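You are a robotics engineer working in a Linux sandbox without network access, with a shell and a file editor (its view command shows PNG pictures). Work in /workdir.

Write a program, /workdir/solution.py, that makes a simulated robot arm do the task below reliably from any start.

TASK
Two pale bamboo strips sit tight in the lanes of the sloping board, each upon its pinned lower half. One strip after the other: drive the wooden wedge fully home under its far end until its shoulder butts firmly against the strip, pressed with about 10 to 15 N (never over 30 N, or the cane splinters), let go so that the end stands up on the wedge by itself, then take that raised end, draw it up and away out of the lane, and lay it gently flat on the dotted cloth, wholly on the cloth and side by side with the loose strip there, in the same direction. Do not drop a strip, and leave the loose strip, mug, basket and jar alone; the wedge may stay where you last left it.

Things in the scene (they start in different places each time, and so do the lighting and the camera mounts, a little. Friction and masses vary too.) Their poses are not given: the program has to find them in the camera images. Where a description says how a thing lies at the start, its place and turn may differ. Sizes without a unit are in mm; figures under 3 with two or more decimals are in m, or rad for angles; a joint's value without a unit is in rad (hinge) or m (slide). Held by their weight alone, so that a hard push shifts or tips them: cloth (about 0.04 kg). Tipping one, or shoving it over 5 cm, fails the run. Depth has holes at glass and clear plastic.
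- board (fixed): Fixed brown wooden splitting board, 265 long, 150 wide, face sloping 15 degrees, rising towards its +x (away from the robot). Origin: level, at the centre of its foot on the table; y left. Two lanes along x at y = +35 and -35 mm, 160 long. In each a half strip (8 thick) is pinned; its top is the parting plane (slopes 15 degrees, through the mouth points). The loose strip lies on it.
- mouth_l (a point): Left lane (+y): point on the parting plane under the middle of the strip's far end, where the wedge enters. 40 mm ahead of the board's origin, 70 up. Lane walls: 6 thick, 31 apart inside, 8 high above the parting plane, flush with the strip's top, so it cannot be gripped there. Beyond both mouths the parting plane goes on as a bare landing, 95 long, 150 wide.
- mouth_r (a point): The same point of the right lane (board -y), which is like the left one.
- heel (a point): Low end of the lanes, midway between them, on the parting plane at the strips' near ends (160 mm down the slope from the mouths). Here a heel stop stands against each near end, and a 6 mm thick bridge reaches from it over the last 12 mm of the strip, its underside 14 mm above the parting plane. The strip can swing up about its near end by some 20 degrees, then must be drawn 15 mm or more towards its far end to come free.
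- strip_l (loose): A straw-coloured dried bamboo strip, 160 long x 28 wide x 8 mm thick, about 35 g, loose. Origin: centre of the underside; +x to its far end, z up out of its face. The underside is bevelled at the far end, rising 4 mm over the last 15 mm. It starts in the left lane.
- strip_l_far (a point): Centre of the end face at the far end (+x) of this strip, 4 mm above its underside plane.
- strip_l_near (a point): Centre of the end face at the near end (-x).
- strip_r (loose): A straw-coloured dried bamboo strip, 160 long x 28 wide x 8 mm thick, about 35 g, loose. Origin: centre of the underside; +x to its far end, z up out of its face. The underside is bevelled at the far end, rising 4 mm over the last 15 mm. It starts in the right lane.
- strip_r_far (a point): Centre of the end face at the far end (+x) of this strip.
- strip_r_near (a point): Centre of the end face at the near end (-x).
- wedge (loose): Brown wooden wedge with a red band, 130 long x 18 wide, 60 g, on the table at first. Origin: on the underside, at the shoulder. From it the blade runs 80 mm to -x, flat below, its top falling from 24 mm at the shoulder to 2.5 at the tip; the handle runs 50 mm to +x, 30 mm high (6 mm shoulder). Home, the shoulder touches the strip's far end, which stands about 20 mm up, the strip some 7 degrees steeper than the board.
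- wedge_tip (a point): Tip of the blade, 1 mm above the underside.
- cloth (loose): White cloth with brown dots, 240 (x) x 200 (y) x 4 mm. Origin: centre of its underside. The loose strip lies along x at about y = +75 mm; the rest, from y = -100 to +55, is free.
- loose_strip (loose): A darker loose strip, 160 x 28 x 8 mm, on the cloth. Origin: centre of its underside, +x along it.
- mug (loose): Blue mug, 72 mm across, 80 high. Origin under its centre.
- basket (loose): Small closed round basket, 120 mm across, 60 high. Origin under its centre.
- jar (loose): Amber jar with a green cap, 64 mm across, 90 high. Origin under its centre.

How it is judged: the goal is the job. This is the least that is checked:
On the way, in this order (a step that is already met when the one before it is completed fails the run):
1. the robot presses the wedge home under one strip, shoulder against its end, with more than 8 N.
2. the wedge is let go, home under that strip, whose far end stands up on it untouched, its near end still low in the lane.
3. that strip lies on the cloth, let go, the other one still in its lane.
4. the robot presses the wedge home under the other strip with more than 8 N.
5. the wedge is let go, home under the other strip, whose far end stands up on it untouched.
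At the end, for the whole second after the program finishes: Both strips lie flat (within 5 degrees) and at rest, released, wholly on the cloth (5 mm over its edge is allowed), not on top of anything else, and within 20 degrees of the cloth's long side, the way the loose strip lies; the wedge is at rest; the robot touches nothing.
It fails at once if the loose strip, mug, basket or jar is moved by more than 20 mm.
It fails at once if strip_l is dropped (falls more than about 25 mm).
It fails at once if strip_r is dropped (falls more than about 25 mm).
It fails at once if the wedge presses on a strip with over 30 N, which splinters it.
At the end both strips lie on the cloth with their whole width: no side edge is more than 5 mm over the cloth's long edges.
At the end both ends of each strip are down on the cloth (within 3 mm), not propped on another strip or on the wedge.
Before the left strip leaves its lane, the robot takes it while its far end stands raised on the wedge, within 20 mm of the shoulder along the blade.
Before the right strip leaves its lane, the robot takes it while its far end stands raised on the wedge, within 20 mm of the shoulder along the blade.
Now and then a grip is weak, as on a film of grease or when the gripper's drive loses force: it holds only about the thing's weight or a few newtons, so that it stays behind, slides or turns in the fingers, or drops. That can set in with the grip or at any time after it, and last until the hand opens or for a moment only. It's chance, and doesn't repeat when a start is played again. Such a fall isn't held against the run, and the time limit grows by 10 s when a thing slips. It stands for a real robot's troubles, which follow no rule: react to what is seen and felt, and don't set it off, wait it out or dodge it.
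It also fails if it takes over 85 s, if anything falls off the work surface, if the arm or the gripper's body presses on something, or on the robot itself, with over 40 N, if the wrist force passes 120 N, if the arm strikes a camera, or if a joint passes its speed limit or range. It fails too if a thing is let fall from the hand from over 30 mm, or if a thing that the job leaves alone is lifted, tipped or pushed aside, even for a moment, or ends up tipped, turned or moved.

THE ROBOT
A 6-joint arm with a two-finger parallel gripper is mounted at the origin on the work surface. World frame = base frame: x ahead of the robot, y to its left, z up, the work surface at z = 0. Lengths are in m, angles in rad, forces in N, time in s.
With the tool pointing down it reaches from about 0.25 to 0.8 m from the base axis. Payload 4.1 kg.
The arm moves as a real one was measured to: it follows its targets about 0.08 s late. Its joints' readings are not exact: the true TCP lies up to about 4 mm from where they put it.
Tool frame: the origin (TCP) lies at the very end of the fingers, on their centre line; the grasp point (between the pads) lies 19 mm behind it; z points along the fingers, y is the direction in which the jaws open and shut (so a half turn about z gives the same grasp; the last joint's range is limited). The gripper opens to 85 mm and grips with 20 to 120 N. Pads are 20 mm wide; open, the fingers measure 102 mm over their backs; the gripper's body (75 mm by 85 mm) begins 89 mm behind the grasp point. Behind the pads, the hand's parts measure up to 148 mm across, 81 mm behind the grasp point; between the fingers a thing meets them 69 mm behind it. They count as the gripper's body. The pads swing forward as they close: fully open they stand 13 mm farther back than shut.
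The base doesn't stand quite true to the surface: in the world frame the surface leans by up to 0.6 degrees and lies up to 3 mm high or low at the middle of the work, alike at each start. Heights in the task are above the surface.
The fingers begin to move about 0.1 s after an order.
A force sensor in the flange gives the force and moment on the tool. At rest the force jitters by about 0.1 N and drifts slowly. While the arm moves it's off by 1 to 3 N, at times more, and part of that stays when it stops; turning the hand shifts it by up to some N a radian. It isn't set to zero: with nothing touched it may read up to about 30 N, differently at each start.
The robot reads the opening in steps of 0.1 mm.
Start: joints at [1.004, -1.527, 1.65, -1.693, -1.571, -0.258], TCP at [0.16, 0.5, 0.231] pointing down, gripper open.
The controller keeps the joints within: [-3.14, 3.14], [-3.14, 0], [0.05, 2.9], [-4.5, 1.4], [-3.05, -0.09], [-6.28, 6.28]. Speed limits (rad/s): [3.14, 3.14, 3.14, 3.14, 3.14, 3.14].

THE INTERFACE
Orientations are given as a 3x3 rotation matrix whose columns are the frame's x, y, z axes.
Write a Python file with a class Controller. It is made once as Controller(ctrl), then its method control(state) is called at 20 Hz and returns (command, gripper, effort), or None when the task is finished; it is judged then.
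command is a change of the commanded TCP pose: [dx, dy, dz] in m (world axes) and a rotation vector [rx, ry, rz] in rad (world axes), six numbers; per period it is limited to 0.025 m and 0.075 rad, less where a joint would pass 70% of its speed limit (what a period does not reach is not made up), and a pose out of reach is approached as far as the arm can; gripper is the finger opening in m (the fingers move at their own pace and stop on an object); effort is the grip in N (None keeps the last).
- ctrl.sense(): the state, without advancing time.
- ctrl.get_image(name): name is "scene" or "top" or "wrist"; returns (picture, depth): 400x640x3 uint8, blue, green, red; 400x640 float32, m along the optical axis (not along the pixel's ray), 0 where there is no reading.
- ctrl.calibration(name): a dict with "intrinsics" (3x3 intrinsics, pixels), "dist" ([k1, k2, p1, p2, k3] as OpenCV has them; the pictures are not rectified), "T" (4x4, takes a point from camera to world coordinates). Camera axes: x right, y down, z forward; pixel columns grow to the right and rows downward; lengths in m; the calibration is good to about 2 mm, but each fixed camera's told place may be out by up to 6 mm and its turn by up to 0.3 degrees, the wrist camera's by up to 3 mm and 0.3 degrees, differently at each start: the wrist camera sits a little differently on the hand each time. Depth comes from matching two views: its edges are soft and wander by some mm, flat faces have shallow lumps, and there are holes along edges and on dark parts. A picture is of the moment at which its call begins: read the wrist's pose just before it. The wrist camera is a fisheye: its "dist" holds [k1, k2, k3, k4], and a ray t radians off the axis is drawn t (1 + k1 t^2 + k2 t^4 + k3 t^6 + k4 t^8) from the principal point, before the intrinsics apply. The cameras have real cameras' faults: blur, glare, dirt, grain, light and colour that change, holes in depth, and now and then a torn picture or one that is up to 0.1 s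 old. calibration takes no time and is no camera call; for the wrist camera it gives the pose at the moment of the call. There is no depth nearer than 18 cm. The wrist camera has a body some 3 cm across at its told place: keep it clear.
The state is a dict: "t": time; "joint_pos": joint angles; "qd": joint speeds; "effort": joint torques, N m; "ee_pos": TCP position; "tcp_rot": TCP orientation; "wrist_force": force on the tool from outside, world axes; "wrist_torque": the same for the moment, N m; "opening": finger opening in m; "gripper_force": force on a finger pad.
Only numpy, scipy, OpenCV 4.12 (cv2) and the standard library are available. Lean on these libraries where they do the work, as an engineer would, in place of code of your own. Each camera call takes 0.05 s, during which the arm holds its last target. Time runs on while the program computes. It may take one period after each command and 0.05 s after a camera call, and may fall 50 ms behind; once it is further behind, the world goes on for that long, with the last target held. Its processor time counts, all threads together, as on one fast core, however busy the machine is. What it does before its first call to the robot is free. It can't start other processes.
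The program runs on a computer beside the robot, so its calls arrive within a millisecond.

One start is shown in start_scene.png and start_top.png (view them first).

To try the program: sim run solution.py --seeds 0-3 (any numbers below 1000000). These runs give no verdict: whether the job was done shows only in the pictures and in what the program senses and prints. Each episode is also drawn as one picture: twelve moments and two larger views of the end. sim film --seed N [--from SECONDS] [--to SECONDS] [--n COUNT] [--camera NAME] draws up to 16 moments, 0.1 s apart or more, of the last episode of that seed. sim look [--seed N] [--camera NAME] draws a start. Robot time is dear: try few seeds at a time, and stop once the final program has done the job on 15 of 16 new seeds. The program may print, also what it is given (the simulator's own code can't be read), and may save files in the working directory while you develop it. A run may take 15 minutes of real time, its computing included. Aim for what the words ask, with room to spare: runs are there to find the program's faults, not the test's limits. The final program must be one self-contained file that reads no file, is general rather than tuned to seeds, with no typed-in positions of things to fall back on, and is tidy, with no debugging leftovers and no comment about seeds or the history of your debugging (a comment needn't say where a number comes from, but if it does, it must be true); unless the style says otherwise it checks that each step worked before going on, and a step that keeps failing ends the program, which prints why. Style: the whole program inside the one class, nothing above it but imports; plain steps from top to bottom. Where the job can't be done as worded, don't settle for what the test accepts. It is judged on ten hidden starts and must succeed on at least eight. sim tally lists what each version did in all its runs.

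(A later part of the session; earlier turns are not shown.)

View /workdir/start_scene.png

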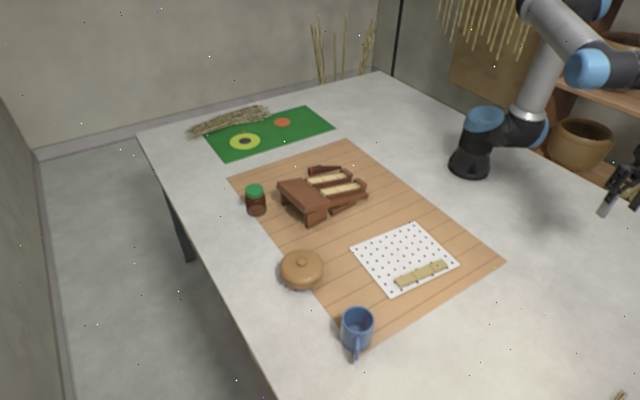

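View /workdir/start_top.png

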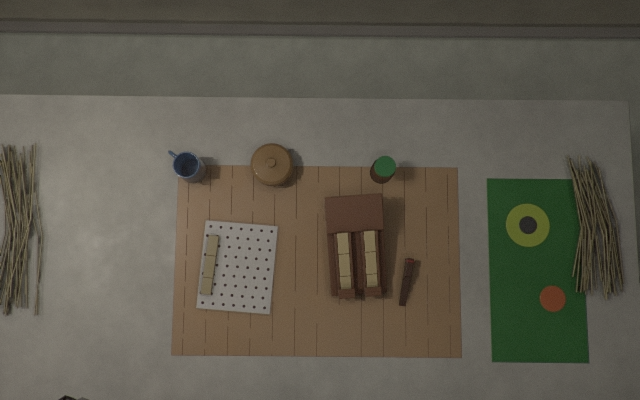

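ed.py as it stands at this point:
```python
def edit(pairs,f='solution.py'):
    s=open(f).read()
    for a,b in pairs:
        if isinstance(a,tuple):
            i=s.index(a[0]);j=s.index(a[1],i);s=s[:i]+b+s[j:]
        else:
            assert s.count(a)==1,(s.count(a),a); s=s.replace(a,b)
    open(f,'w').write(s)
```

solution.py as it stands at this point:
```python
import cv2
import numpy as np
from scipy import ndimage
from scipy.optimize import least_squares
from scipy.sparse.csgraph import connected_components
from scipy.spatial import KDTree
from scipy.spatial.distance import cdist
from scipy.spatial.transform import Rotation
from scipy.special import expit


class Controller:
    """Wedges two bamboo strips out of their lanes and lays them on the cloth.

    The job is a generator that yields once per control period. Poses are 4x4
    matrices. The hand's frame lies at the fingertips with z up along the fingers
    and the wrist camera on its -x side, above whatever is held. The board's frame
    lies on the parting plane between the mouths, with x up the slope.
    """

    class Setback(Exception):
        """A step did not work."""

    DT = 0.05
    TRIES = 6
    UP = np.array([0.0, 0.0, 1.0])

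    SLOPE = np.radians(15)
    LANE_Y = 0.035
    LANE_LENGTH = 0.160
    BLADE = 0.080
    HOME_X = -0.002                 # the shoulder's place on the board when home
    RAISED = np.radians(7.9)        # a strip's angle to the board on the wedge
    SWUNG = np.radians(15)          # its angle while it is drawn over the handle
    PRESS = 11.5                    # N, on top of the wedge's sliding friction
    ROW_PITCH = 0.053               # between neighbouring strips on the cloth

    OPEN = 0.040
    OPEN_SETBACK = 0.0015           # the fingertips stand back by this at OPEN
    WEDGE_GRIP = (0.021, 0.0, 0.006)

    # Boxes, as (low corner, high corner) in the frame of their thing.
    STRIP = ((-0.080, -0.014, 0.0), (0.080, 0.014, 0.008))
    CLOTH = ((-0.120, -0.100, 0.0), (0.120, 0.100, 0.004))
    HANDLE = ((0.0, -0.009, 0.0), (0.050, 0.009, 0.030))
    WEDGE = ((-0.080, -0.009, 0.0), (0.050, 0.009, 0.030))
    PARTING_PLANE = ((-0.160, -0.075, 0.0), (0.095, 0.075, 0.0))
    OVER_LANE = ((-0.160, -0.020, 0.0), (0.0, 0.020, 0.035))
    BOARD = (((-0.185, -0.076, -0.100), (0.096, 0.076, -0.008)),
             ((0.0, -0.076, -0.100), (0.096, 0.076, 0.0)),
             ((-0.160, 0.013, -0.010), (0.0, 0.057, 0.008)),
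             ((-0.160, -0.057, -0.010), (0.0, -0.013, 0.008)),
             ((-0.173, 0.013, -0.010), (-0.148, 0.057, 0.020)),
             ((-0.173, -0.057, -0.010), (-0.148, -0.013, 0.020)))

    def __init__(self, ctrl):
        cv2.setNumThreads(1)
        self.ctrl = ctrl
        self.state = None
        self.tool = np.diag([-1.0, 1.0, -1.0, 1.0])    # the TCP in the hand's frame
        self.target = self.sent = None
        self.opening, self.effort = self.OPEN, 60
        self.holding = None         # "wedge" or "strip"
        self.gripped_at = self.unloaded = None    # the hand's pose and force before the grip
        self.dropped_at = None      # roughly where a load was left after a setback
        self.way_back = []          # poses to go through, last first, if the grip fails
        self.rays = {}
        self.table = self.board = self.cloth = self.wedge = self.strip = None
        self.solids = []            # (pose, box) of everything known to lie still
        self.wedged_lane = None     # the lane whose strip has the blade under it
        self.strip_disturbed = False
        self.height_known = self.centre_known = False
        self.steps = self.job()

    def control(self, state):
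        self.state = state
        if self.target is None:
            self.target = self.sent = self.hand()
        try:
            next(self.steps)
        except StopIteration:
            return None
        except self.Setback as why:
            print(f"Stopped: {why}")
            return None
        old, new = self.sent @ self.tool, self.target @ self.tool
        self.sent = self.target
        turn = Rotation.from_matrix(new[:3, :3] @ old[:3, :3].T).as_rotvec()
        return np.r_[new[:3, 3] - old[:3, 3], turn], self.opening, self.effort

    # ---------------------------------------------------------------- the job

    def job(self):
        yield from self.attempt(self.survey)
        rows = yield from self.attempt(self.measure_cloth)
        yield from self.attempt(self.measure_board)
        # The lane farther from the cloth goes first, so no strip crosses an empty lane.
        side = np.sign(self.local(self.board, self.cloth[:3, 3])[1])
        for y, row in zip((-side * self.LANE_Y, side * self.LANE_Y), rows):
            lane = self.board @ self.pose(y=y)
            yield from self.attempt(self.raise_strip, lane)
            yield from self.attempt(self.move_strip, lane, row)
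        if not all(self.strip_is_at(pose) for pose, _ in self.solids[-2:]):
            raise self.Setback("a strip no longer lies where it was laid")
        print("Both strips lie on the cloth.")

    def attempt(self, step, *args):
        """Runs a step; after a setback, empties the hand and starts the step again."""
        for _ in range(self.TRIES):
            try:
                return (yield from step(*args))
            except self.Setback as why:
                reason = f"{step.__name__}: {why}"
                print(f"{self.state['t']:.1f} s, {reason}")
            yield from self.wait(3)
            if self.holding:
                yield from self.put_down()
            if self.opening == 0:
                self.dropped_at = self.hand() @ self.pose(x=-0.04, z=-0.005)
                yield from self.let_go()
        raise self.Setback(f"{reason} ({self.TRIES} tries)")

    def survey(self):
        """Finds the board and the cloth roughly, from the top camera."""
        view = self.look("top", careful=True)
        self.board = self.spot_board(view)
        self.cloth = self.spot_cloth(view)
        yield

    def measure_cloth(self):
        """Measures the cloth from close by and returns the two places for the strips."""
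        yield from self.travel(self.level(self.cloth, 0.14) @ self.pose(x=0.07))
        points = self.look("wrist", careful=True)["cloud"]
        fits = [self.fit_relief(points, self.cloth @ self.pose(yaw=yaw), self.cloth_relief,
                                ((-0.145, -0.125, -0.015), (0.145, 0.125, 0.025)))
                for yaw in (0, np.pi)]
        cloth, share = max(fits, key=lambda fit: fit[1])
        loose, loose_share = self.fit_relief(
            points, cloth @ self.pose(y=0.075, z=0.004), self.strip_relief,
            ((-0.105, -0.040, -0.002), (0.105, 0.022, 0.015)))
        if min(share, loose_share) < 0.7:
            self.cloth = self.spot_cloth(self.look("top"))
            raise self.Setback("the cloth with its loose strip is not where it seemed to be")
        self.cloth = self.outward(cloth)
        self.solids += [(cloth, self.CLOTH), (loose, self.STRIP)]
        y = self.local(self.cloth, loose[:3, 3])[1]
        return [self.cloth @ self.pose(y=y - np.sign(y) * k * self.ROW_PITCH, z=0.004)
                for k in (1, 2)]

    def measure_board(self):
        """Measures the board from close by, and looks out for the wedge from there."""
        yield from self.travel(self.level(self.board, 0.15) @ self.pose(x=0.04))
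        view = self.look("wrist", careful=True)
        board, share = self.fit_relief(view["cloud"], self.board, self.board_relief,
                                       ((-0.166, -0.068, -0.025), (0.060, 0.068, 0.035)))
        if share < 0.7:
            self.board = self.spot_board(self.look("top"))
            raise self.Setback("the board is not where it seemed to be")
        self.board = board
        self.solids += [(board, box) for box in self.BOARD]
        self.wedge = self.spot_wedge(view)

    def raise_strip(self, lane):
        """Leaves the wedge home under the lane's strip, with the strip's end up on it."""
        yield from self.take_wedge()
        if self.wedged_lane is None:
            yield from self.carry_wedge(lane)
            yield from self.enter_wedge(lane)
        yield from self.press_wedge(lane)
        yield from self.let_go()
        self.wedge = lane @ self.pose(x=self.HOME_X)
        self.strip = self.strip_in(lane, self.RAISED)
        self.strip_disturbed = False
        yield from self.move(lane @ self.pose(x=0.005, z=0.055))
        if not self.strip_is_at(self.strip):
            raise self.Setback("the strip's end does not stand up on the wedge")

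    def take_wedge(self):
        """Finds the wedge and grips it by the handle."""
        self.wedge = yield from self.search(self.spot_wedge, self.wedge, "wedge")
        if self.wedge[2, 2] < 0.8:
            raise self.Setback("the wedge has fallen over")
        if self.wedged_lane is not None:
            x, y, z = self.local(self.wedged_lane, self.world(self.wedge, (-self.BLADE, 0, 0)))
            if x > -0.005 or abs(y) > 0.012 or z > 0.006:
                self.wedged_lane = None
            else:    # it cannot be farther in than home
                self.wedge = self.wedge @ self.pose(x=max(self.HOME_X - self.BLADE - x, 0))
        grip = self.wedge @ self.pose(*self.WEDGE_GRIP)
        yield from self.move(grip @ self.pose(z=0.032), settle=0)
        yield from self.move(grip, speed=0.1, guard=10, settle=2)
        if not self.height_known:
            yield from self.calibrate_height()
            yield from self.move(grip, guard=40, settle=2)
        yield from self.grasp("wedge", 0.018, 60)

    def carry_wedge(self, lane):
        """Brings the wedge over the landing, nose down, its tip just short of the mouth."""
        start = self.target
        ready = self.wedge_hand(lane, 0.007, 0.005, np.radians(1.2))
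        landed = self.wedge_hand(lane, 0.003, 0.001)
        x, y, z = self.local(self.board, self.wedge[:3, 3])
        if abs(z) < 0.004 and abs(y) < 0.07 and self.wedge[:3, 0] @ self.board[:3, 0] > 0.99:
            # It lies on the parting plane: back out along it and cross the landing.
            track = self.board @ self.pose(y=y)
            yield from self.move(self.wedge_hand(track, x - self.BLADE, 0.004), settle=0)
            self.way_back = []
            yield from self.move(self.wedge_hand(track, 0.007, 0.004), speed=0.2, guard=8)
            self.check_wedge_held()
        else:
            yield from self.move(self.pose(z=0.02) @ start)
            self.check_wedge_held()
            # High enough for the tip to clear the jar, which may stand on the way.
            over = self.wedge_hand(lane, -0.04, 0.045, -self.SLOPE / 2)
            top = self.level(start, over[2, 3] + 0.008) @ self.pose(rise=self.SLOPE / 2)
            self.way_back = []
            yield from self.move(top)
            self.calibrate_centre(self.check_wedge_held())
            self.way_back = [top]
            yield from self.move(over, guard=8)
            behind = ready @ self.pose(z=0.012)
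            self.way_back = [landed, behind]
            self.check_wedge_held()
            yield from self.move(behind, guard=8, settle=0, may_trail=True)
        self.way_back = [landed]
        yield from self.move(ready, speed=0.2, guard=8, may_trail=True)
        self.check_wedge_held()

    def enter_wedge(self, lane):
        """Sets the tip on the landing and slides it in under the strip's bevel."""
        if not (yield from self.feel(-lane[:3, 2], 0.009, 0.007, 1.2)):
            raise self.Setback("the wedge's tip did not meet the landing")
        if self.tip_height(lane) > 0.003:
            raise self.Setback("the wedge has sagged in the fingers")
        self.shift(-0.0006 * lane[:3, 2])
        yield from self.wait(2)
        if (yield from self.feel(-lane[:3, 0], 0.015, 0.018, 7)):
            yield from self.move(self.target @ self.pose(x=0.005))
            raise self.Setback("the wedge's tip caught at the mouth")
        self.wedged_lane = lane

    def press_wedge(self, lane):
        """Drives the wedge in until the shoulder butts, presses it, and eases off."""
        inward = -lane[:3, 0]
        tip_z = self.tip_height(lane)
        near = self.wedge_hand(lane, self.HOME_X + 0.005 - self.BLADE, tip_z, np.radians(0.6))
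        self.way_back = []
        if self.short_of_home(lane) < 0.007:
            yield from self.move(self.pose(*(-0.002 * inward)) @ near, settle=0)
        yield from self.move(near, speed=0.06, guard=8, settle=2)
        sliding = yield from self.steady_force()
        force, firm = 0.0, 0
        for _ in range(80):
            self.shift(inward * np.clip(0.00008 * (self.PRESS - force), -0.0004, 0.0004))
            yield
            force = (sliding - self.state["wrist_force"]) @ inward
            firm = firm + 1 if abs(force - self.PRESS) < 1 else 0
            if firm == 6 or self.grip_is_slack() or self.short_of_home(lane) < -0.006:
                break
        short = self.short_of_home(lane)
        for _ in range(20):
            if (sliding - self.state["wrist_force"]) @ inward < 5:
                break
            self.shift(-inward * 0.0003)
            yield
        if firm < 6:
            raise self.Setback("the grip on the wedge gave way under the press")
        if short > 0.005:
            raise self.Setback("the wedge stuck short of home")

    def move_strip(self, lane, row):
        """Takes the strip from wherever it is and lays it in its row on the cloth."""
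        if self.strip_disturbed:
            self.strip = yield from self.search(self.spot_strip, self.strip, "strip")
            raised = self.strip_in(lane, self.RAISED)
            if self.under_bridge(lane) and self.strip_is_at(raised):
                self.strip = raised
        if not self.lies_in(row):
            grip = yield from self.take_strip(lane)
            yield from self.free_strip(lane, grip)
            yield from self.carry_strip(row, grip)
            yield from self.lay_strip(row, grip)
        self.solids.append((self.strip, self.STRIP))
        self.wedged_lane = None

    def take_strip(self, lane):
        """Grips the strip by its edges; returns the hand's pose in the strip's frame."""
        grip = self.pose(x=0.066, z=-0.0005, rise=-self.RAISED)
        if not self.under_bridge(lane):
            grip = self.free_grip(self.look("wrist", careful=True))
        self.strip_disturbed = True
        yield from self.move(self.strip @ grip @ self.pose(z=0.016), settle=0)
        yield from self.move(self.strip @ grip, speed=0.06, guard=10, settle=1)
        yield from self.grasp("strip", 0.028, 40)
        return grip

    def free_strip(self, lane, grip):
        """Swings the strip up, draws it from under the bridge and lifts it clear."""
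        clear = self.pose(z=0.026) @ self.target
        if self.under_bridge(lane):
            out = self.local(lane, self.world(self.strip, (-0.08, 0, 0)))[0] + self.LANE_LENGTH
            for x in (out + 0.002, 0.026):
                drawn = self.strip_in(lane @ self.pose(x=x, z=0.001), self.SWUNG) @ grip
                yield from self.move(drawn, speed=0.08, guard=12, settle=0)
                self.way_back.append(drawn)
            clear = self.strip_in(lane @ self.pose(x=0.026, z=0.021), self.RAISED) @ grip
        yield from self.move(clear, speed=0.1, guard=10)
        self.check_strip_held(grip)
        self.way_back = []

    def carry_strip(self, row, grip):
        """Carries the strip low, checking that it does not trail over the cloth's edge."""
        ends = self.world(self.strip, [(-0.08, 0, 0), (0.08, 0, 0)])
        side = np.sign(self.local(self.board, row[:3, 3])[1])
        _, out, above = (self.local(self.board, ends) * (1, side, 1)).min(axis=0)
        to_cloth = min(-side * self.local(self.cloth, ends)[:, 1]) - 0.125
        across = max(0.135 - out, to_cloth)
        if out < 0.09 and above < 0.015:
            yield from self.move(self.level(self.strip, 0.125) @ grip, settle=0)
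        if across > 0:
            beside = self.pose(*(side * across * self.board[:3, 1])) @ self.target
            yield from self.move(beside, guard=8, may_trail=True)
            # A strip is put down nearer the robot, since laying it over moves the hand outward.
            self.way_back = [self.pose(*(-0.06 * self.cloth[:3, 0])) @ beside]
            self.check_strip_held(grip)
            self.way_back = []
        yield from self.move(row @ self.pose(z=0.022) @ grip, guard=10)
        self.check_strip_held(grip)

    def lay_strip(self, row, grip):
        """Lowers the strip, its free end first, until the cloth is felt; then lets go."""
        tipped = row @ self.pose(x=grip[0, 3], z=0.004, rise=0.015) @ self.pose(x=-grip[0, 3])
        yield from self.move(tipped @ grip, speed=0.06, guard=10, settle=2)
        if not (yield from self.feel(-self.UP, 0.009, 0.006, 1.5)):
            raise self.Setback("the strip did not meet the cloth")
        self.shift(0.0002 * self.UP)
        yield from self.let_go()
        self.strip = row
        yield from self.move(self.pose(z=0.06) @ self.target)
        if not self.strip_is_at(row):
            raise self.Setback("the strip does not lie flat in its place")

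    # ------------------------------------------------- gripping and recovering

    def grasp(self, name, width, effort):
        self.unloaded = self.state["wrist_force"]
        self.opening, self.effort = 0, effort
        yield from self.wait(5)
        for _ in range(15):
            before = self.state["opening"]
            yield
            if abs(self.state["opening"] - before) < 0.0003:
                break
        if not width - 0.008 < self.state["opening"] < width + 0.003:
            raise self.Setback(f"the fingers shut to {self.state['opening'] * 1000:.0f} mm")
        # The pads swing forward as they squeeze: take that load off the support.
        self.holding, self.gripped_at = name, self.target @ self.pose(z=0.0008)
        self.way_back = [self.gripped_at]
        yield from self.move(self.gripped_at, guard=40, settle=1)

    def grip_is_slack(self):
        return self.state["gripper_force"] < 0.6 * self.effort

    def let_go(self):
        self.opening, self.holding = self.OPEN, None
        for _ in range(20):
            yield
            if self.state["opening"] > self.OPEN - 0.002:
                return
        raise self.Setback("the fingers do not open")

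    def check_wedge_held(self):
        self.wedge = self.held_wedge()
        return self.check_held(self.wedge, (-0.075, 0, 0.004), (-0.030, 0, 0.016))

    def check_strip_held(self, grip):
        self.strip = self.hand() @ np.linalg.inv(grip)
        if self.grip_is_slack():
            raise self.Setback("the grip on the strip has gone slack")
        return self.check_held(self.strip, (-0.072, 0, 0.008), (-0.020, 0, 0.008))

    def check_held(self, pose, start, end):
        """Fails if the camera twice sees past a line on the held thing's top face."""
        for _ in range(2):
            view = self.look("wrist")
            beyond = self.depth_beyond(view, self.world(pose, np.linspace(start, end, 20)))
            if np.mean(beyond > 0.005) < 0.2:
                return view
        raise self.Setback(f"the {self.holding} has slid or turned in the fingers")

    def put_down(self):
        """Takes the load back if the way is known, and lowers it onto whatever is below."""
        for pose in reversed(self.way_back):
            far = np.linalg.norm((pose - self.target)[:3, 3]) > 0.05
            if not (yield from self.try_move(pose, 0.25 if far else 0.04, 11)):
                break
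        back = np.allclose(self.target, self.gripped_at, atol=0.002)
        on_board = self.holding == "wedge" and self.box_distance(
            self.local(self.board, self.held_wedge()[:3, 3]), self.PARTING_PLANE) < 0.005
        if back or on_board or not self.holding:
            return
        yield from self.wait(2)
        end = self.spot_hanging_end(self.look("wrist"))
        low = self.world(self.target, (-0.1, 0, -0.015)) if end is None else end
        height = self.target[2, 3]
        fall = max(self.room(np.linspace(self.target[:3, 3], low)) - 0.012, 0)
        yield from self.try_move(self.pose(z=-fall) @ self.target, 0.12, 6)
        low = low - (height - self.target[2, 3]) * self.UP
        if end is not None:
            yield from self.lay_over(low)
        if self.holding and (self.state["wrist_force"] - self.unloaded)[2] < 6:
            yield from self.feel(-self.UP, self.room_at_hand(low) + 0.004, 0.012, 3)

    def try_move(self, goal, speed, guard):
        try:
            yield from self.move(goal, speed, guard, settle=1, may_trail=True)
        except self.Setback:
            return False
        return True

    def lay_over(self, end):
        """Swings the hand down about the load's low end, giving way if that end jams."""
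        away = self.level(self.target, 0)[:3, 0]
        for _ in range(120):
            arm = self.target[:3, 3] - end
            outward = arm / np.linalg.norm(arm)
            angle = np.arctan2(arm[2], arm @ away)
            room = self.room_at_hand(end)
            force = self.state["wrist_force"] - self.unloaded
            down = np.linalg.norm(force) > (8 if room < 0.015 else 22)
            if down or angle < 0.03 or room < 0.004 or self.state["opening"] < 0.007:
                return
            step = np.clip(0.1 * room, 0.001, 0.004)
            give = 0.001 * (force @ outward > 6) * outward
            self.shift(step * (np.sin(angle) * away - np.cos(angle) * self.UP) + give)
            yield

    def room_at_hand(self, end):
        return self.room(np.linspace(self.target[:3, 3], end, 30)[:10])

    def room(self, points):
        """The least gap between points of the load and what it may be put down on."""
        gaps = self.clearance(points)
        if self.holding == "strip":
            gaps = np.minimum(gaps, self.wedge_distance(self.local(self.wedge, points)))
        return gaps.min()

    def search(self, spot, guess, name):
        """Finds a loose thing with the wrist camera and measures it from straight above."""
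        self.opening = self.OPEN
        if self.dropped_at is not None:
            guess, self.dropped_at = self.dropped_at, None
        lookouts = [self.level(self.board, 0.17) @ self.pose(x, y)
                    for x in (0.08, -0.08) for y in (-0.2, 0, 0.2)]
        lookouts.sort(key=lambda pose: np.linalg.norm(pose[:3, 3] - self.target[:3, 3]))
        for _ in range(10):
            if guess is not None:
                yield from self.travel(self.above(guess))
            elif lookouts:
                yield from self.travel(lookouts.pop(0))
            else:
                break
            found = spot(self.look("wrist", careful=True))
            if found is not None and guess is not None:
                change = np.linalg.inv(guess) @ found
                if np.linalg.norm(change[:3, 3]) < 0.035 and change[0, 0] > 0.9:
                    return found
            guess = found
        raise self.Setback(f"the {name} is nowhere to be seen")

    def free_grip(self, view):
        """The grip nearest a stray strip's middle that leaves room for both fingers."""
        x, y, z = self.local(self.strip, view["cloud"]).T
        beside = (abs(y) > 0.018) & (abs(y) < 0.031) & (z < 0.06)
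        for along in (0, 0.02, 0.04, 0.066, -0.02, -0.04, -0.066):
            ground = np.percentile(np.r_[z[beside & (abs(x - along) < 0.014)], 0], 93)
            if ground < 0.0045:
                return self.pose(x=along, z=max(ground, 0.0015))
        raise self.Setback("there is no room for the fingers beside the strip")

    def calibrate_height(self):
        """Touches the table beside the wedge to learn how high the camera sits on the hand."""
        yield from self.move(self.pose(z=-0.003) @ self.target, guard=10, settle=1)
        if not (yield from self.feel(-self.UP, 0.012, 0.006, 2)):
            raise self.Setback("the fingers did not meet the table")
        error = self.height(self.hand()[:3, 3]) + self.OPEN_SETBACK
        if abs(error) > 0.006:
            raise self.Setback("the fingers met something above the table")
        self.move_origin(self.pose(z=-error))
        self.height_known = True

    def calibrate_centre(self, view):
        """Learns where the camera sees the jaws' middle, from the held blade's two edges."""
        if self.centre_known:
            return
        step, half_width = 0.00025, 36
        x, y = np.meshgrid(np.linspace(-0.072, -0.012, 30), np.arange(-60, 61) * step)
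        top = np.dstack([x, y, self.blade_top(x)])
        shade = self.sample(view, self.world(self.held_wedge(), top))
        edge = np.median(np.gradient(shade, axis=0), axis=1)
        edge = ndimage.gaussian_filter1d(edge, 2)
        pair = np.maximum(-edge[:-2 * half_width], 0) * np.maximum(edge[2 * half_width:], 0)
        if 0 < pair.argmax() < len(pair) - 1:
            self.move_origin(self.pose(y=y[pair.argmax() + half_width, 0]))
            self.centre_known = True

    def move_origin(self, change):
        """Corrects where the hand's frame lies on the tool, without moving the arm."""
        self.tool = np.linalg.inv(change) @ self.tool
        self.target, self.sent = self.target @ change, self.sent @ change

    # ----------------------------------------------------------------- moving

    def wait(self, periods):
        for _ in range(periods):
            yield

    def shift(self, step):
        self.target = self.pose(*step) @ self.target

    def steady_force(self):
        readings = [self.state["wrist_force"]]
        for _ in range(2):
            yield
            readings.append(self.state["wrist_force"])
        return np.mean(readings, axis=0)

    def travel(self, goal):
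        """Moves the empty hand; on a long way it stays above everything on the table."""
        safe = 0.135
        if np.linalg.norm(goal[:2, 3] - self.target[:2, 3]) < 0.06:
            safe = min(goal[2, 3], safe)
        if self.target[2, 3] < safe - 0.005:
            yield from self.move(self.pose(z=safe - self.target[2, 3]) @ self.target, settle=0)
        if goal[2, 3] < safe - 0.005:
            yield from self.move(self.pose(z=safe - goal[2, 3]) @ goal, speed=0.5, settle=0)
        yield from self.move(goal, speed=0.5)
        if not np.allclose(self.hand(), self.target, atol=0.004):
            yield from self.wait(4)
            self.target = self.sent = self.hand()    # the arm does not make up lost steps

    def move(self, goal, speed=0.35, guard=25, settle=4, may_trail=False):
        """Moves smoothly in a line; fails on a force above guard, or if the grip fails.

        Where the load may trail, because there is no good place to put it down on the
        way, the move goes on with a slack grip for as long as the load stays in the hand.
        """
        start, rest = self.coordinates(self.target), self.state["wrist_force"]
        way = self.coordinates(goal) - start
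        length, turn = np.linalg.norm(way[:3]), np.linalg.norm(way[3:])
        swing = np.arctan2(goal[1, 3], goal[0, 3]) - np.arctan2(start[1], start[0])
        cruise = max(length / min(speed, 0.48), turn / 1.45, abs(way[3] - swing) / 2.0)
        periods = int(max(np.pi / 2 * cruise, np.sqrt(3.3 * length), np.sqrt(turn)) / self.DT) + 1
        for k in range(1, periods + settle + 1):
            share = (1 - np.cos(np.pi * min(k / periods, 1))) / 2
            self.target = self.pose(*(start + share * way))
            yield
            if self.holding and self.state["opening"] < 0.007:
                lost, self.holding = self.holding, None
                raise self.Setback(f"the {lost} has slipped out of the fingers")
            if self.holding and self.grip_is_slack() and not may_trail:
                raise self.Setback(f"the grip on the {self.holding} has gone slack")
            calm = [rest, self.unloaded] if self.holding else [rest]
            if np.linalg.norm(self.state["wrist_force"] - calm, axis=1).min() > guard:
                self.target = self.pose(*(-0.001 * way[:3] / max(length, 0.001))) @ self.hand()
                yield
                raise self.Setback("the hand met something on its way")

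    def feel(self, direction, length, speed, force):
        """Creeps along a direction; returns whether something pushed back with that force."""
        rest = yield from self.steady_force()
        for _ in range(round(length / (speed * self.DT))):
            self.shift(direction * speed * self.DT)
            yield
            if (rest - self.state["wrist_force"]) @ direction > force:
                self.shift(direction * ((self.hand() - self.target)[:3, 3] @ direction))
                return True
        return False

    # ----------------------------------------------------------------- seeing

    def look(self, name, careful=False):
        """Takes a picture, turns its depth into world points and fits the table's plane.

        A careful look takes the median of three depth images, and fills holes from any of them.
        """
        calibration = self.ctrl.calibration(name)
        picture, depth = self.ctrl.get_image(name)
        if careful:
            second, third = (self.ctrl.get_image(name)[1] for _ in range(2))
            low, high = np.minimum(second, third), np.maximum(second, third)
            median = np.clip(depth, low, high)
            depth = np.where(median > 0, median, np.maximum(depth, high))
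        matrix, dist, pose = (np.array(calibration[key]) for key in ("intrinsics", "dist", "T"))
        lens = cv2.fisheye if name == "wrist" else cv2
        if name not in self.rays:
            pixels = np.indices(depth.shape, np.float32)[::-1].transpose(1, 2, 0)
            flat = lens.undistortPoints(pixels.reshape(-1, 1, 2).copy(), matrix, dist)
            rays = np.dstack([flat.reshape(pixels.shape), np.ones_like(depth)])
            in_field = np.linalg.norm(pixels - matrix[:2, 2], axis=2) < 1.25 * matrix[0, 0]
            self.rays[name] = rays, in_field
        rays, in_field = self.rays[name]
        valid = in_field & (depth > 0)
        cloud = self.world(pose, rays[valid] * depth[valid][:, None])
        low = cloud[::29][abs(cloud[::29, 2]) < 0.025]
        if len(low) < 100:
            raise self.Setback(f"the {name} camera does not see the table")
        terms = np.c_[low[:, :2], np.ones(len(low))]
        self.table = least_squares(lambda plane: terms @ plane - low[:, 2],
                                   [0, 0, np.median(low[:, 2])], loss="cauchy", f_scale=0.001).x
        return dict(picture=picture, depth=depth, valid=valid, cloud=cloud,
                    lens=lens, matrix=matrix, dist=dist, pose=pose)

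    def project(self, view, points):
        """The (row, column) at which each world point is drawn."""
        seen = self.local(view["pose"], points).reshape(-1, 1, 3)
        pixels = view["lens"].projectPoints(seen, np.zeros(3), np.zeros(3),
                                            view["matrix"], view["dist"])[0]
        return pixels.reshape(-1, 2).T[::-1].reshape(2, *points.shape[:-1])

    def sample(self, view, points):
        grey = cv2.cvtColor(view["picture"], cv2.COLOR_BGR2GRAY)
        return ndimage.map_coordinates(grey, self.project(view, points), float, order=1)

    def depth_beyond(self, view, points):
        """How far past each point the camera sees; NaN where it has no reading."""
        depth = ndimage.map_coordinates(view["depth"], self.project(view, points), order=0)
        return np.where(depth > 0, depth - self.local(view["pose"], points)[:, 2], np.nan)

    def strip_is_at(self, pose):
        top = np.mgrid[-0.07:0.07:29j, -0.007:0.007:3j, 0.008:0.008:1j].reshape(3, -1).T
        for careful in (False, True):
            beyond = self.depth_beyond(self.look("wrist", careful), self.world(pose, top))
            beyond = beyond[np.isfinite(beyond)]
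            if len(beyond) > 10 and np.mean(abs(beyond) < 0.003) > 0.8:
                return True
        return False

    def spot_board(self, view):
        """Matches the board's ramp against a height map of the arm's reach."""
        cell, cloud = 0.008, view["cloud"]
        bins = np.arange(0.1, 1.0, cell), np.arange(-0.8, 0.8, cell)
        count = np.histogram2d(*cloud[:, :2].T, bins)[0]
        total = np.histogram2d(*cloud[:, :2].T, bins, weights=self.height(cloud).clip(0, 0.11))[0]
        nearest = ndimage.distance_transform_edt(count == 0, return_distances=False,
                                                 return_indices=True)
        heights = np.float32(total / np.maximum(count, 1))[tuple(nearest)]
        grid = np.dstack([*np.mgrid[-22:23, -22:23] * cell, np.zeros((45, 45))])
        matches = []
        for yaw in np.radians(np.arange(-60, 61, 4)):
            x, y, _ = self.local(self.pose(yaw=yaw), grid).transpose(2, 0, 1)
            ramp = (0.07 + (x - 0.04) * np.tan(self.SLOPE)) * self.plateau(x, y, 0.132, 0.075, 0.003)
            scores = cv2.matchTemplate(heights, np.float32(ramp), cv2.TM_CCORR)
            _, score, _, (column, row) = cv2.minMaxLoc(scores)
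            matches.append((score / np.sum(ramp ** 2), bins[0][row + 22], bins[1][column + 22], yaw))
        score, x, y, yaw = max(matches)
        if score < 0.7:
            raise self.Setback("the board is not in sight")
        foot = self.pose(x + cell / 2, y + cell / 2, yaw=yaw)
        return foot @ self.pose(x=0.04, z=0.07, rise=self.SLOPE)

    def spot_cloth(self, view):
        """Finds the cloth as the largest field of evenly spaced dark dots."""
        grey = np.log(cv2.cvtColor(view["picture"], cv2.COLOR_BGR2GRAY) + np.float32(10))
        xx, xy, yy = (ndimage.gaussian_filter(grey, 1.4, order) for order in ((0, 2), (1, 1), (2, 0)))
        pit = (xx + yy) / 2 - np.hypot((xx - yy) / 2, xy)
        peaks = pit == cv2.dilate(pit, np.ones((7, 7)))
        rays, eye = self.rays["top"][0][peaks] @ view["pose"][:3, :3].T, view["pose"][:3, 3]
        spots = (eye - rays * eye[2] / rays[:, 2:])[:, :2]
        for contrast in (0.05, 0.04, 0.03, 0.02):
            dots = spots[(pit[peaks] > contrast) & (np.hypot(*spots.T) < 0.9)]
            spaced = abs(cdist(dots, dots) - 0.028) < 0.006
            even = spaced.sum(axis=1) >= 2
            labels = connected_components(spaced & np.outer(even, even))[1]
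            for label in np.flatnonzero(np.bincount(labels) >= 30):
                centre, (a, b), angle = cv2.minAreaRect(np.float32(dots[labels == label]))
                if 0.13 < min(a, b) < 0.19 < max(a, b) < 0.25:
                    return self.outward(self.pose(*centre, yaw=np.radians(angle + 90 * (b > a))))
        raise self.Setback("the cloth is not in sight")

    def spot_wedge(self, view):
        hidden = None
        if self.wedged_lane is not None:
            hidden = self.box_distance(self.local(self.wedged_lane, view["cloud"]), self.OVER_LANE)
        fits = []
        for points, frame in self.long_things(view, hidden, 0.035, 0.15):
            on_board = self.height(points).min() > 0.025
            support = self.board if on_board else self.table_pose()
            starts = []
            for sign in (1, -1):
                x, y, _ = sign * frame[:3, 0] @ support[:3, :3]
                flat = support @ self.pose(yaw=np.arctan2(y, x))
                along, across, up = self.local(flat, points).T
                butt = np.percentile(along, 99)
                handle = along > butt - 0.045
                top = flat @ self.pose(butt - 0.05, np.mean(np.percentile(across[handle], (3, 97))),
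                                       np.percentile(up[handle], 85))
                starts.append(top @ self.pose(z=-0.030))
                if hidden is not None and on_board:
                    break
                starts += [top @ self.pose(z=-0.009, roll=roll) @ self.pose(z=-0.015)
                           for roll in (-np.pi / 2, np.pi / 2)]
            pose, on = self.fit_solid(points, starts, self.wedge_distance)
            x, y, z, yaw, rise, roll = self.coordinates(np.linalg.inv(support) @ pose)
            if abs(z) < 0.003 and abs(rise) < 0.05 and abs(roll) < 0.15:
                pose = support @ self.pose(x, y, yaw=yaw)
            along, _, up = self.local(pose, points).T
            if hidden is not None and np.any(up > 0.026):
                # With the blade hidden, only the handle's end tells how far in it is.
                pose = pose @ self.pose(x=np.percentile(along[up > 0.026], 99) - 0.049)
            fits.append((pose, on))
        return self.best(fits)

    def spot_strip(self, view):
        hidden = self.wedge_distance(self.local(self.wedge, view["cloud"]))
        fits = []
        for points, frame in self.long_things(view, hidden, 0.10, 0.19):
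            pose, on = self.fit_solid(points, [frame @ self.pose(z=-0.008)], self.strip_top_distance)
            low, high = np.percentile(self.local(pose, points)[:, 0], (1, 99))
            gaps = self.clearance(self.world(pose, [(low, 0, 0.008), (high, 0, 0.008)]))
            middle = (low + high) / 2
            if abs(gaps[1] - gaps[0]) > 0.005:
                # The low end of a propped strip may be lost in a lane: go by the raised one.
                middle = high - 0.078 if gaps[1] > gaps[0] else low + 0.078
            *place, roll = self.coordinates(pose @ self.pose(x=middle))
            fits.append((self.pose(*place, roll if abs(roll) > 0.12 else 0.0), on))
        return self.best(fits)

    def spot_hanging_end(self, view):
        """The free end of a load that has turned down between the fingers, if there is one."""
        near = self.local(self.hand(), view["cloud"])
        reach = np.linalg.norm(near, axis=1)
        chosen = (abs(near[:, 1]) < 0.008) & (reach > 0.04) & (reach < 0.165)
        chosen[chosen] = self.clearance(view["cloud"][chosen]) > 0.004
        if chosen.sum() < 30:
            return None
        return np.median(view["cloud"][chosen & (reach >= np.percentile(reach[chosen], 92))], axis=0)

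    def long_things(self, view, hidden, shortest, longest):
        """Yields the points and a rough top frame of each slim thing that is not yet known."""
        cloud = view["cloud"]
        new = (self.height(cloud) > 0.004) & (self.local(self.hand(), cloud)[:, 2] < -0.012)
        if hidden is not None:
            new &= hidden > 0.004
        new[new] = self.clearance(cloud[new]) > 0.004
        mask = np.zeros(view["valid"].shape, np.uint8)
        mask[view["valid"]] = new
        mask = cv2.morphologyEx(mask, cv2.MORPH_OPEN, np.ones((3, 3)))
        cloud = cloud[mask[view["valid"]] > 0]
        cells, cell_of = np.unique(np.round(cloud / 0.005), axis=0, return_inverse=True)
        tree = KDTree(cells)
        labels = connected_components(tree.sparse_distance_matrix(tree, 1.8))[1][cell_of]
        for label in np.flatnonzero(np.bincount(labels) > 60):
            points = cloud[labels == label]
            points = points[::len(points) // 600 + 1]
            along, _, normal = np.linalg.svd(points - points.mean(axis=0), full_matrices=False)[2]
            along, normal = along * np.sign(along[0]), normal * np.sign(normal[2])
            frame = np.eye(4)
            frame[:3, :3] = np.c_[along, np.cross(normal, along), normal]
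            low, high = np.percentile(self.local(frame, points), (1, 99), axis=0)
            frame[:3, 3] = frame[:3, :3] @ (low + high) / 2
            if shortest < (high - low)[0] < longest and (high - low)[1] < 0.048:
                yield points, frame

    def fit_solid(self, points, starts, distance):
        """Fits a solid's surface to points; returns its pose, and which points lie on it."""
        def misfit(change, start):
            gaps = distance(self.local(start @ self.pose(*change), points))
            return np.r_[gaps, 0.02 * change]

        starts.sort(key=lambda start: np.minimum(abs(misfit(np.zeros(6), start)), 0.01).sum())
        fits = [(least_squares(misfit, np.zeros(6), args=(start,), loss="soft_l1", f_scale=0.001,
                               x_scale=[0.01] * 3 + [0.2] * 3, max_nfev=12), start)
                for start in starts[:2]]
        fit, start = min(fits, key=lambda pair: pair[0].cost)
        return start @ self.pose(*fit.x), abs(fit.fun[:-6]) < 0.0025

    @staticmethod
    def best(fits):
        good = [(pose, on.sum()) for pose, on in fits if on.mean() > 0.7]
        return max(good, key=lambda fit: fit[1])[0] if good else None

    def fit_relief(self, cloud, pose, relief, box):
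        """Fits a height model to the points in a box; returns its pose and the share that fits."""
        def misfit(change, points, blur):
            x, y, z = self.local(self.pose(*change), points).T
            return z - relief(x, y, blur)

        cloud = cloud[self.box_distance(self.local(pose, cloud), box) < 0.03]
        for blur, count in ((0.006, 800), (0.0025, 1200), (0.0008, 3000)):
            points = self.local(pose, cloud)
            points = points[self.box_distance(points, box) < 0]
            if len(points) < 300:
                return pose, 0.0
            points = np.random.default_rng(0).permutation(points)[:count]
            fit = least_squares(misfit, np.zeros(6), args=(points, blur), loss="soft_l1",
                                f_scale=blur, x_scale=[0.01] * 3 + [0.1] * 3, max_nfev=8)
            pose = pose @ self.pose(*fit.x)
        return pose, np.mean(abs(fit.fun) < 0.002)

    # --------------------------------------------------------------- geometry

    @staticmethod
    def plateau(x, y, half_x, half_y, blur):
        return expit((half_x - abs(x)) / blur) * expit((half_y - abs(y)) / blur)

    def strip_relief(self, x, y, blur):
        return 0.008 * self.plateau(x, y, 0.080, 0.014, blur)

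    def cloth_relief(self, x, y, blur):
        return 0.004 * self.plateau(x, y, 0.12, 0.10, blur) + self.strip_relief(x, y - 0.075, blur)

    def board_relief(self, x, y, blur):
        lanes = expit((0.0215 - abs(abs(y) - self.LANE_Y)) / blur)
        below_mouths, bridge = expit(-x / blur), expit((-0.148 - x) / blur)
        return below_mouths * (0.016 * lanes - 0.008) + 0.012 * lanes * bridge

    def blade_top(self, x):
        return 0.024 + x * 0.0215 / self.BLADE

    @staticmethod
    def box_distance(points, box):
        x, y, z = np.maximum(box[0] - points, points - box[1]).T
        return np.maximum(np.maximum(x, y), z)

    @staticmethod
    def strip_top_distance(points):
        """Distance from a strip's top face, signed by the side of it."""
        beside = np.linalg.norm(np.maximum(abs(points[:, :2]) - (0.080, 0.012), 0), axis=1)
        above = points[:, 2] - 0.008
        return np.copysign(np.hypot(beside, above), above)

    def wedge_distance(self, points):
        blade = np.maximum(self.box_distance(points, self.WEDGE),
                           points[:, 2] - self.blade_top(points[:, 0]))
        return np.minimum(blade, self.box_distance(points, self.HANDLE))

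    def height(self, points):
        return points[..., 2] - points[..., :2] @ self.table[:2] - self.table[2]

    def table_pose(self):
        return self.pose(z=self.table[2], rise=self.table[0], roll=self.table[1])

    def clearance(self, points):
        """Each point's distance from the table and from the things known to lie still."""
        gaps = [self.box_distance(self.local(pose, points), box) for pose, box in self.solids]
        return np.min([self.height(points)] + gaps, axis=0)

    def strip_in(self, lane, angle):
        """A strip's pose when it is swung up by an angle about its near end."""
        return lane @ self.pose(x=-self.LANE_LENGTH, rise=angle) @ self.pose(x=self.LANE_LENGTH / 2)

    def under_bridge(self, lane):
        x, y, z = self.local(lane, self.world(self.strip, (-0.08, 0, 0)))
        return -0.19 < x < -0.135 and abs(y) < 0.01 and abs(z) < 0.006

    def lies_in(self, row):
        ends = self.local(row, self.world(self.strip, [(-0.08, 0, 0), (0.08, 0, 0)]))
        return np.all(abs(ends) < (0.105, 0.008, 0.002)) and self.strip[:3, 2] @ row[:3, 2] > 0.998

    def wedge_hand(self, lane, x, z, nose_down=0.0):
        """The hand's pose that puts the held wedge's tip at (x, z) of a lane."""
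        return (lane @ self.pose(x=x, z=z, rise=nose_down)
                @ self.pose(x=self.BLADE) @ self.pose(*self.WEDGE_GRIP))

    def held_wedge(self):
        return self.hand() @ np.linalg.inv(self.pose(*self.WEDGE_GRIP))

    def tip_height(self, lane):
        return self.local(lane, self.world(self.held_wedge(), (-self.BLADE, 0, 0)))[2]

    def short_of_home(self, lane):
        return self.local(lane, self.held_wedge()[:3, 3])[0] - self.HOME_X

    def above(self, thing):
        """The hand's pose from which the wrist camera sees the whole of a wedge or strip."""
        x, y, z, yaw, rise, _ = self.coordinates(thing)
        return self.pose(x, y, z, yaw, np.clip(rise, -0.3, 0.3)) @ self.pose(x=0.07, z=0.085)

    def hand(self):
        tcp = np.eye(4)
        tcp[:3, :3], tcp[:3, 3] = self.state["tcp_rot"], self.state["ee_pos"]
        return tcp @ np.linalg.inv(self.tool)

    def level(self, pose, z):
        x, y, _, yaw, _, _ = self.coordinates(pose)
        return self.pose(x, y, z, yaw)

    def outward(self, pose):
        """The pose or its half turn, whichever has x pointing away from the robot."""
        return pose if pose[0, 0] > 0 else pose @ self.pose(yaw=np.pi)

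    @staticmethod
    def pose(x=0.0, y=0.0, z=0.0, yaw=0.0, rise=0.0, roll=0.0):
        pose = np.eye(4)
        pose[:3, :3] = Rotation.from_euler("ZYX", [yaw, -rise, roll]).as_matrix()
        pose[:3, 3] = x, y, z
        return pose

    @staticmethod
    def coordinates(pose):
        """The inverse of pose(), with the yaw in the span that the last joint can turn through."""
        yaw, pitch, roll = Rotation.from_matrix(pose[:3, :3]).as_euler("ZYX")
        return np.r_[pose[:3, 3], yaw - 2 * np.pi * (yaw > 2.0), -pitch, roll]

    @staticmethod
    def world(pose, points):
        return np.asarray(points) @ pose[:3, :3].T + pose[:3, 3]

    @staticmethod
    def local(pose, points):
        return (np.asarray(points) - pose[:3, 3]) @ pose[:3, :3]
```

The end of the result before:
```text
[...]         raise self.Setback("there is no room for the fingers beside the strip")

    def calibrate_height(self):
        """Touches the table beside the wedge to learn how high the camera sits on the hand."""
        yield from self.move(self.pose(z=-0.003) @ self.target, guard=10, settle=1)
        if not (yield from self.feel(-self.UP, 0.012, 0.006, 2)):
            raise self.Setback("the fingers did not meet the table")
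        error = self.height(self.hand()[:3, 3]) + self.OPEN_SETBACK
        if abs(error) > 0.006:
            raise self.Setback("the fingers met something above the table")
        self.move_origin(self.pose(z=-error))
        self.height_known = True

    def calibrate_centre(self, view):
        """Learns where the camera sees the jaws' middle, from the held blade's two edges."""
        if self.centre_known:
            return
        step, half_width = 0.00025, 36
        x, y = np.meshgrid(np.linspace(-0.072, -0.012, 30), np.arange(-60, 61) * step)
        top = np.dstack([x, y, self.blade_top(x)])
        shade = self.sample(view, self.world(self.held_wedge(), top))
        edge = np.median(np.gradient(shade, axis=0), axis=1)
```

```bash
cd /workdir; python3 - <<'E'
from ed import edit
edit([
("        self.gripped_at = self.unloaded = None    # the hand's pose and force before the grip\n","        self.gripped_at = None      # the hand's pose when it took the load\n        self.unloaded = None        # the wrist force just before that\n"),
("        xx, xy, yy = (ndimage.gaussian_filter(grey, 1.4, order) for order in ((0, 2), (1, 1), (2, 0)))\n        pit = (xx + yy) / 2 - np.hypot((xx - yy) / 2, xy)\n",
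 "        xx, xy, yy = (ndimage.gaussian_filter(grey, 1.4, order)\n                      for order in ((0, 2), (1, 1), (2, 0)))\n        pit = (xx + yy) / 2 - np.hypot((xx - yy) / 2, xy)    # the Hessian's lesser eigenvalue\n"),
("    def strip_is_at(self, pose):\n",'    def strip_is_at(self, pose):\n        """Whether the wrist camera sees a strip\'s top face where this pose puts it."""\n'),
("    def spot_wedge(self, view):\n",'    def spot_wedge(self, view):\n        """The wedge\'s pose, upright or on its side, or None if it is not in view."""\n'),
("    def spot_strip(self, view):\n",'    def spot_strip(self, view):\n        """The pose of the strip that is being moved, or None if it is not in view."""\n'),
("    def above(self","    def viewpoint(self"),("self.above(guess)","self.viewpoint(guess)"),
])
E
sim run solution.py --seeds 100-107
```

```text
seed 100: ran (48.0 s)
  peaks (forces smoothed over 0.04 s; joint_speed as a share of its limit): {'wrist_N': 13.58, 'joint_speed': 0.61}
  printed:
    Both strips lie on the cloth.
seed 101: ran (50.45 s)
  peaks (forces smoothed over 0.04 s; joint_speed as a share of its limit): {'wrist_N': 13.97, 'joint_speed': 0.61}
  printed:
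    Both strips lie on the cloth.
seed 102: ran (54.25 s, 0.05 s of it while the program computed)
  peaks (forces smoothed over 0.04 s; joint_speed as a share of its limit): {'wrist_N': 14.81, 'joint_speed': 0.6}
  printed:
    20.9 s, move_strip: the grip on the strip has gone slack
    44.0 s, move_strip: the grip on the strip has gone slack
    Both strips lie on the cloth.
seed 103: ran (61.45 s, 0.05 s of it while the program computed)
  peaks (forces smoothed over 0.04 s; joint_speed as a share of its limit): {'wrist_N': 15.06, 'joint_speed': 0.59}
  printed:
    10.5 s, raise_strip: the grip on the wedge has gone slack
    15.0 s, raise_strip: the grip on the wedge has gone slack
    41.0 s, raise_strip: the grip on the wedge has gone slack
    Both strips lie on the cloth.
seed 104: ran (47.15 s, 0.05 s of it while the program computed)
  peaks (forces smoothed over 0.04 s; joint_speed as a share of its limit): {'wrist_N': 13.93, 'joint_speed': 0.62}
  printed:
    Both strips lie on the cloth.
seed 105: ran (52.61 s, 0.11 s of it while the program computed)
  peaks (forces smoothed over 0.04 s; joint_speed as a share of its limit): {'wrist_N': 13.9, 'joint_speed': 0.63}
  printed:
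    39.1 s, move_strip: the grip on the strip has gone slack
    42.5 s, move_strip: the grip on the strip has gone slack
    Both strips lie on the cloth.
seed 106: ran (46.25 s, 0.1 s of it while the program computed)
  peaks (forces smoothed over 0.04 s; joint_speed as a share of its limit): {'wrist_N': 13.73, 'joint_speed': 0.62}
  printed:
    Both strips lie on the cloth.
seed 107: ran (48.88 s, 0.12 s of it while the program computed)
  peaks (forces smoothed over 0.04 s; joint_speed as a share of its limit): {'wrist_N': 13.07, 'joint_speed': 0.6}
  printed:
    Both strips lie on the cloth.
seed 100 drawn, picture: /workdir/pics/film_33_100.png
seed 101 drawn, picture: /workdir/pics/film_33_101.png
seed 102 drawn, picture: /workdir/pics/film_33_102.png
seed 103 drawn, picture: /workdir/pics/film_33_103.png
seed 104 drawn, picture: /workdir/pics/film_33_104.png
seed 105 drawn, picture: /workdir/pics/film_33_105.png
seed 106 drawn, picture: /workdir/pics/film_33_106.png
seed 107 drawn, picture: /workdir/pics/film_33_107.png
8 run
```

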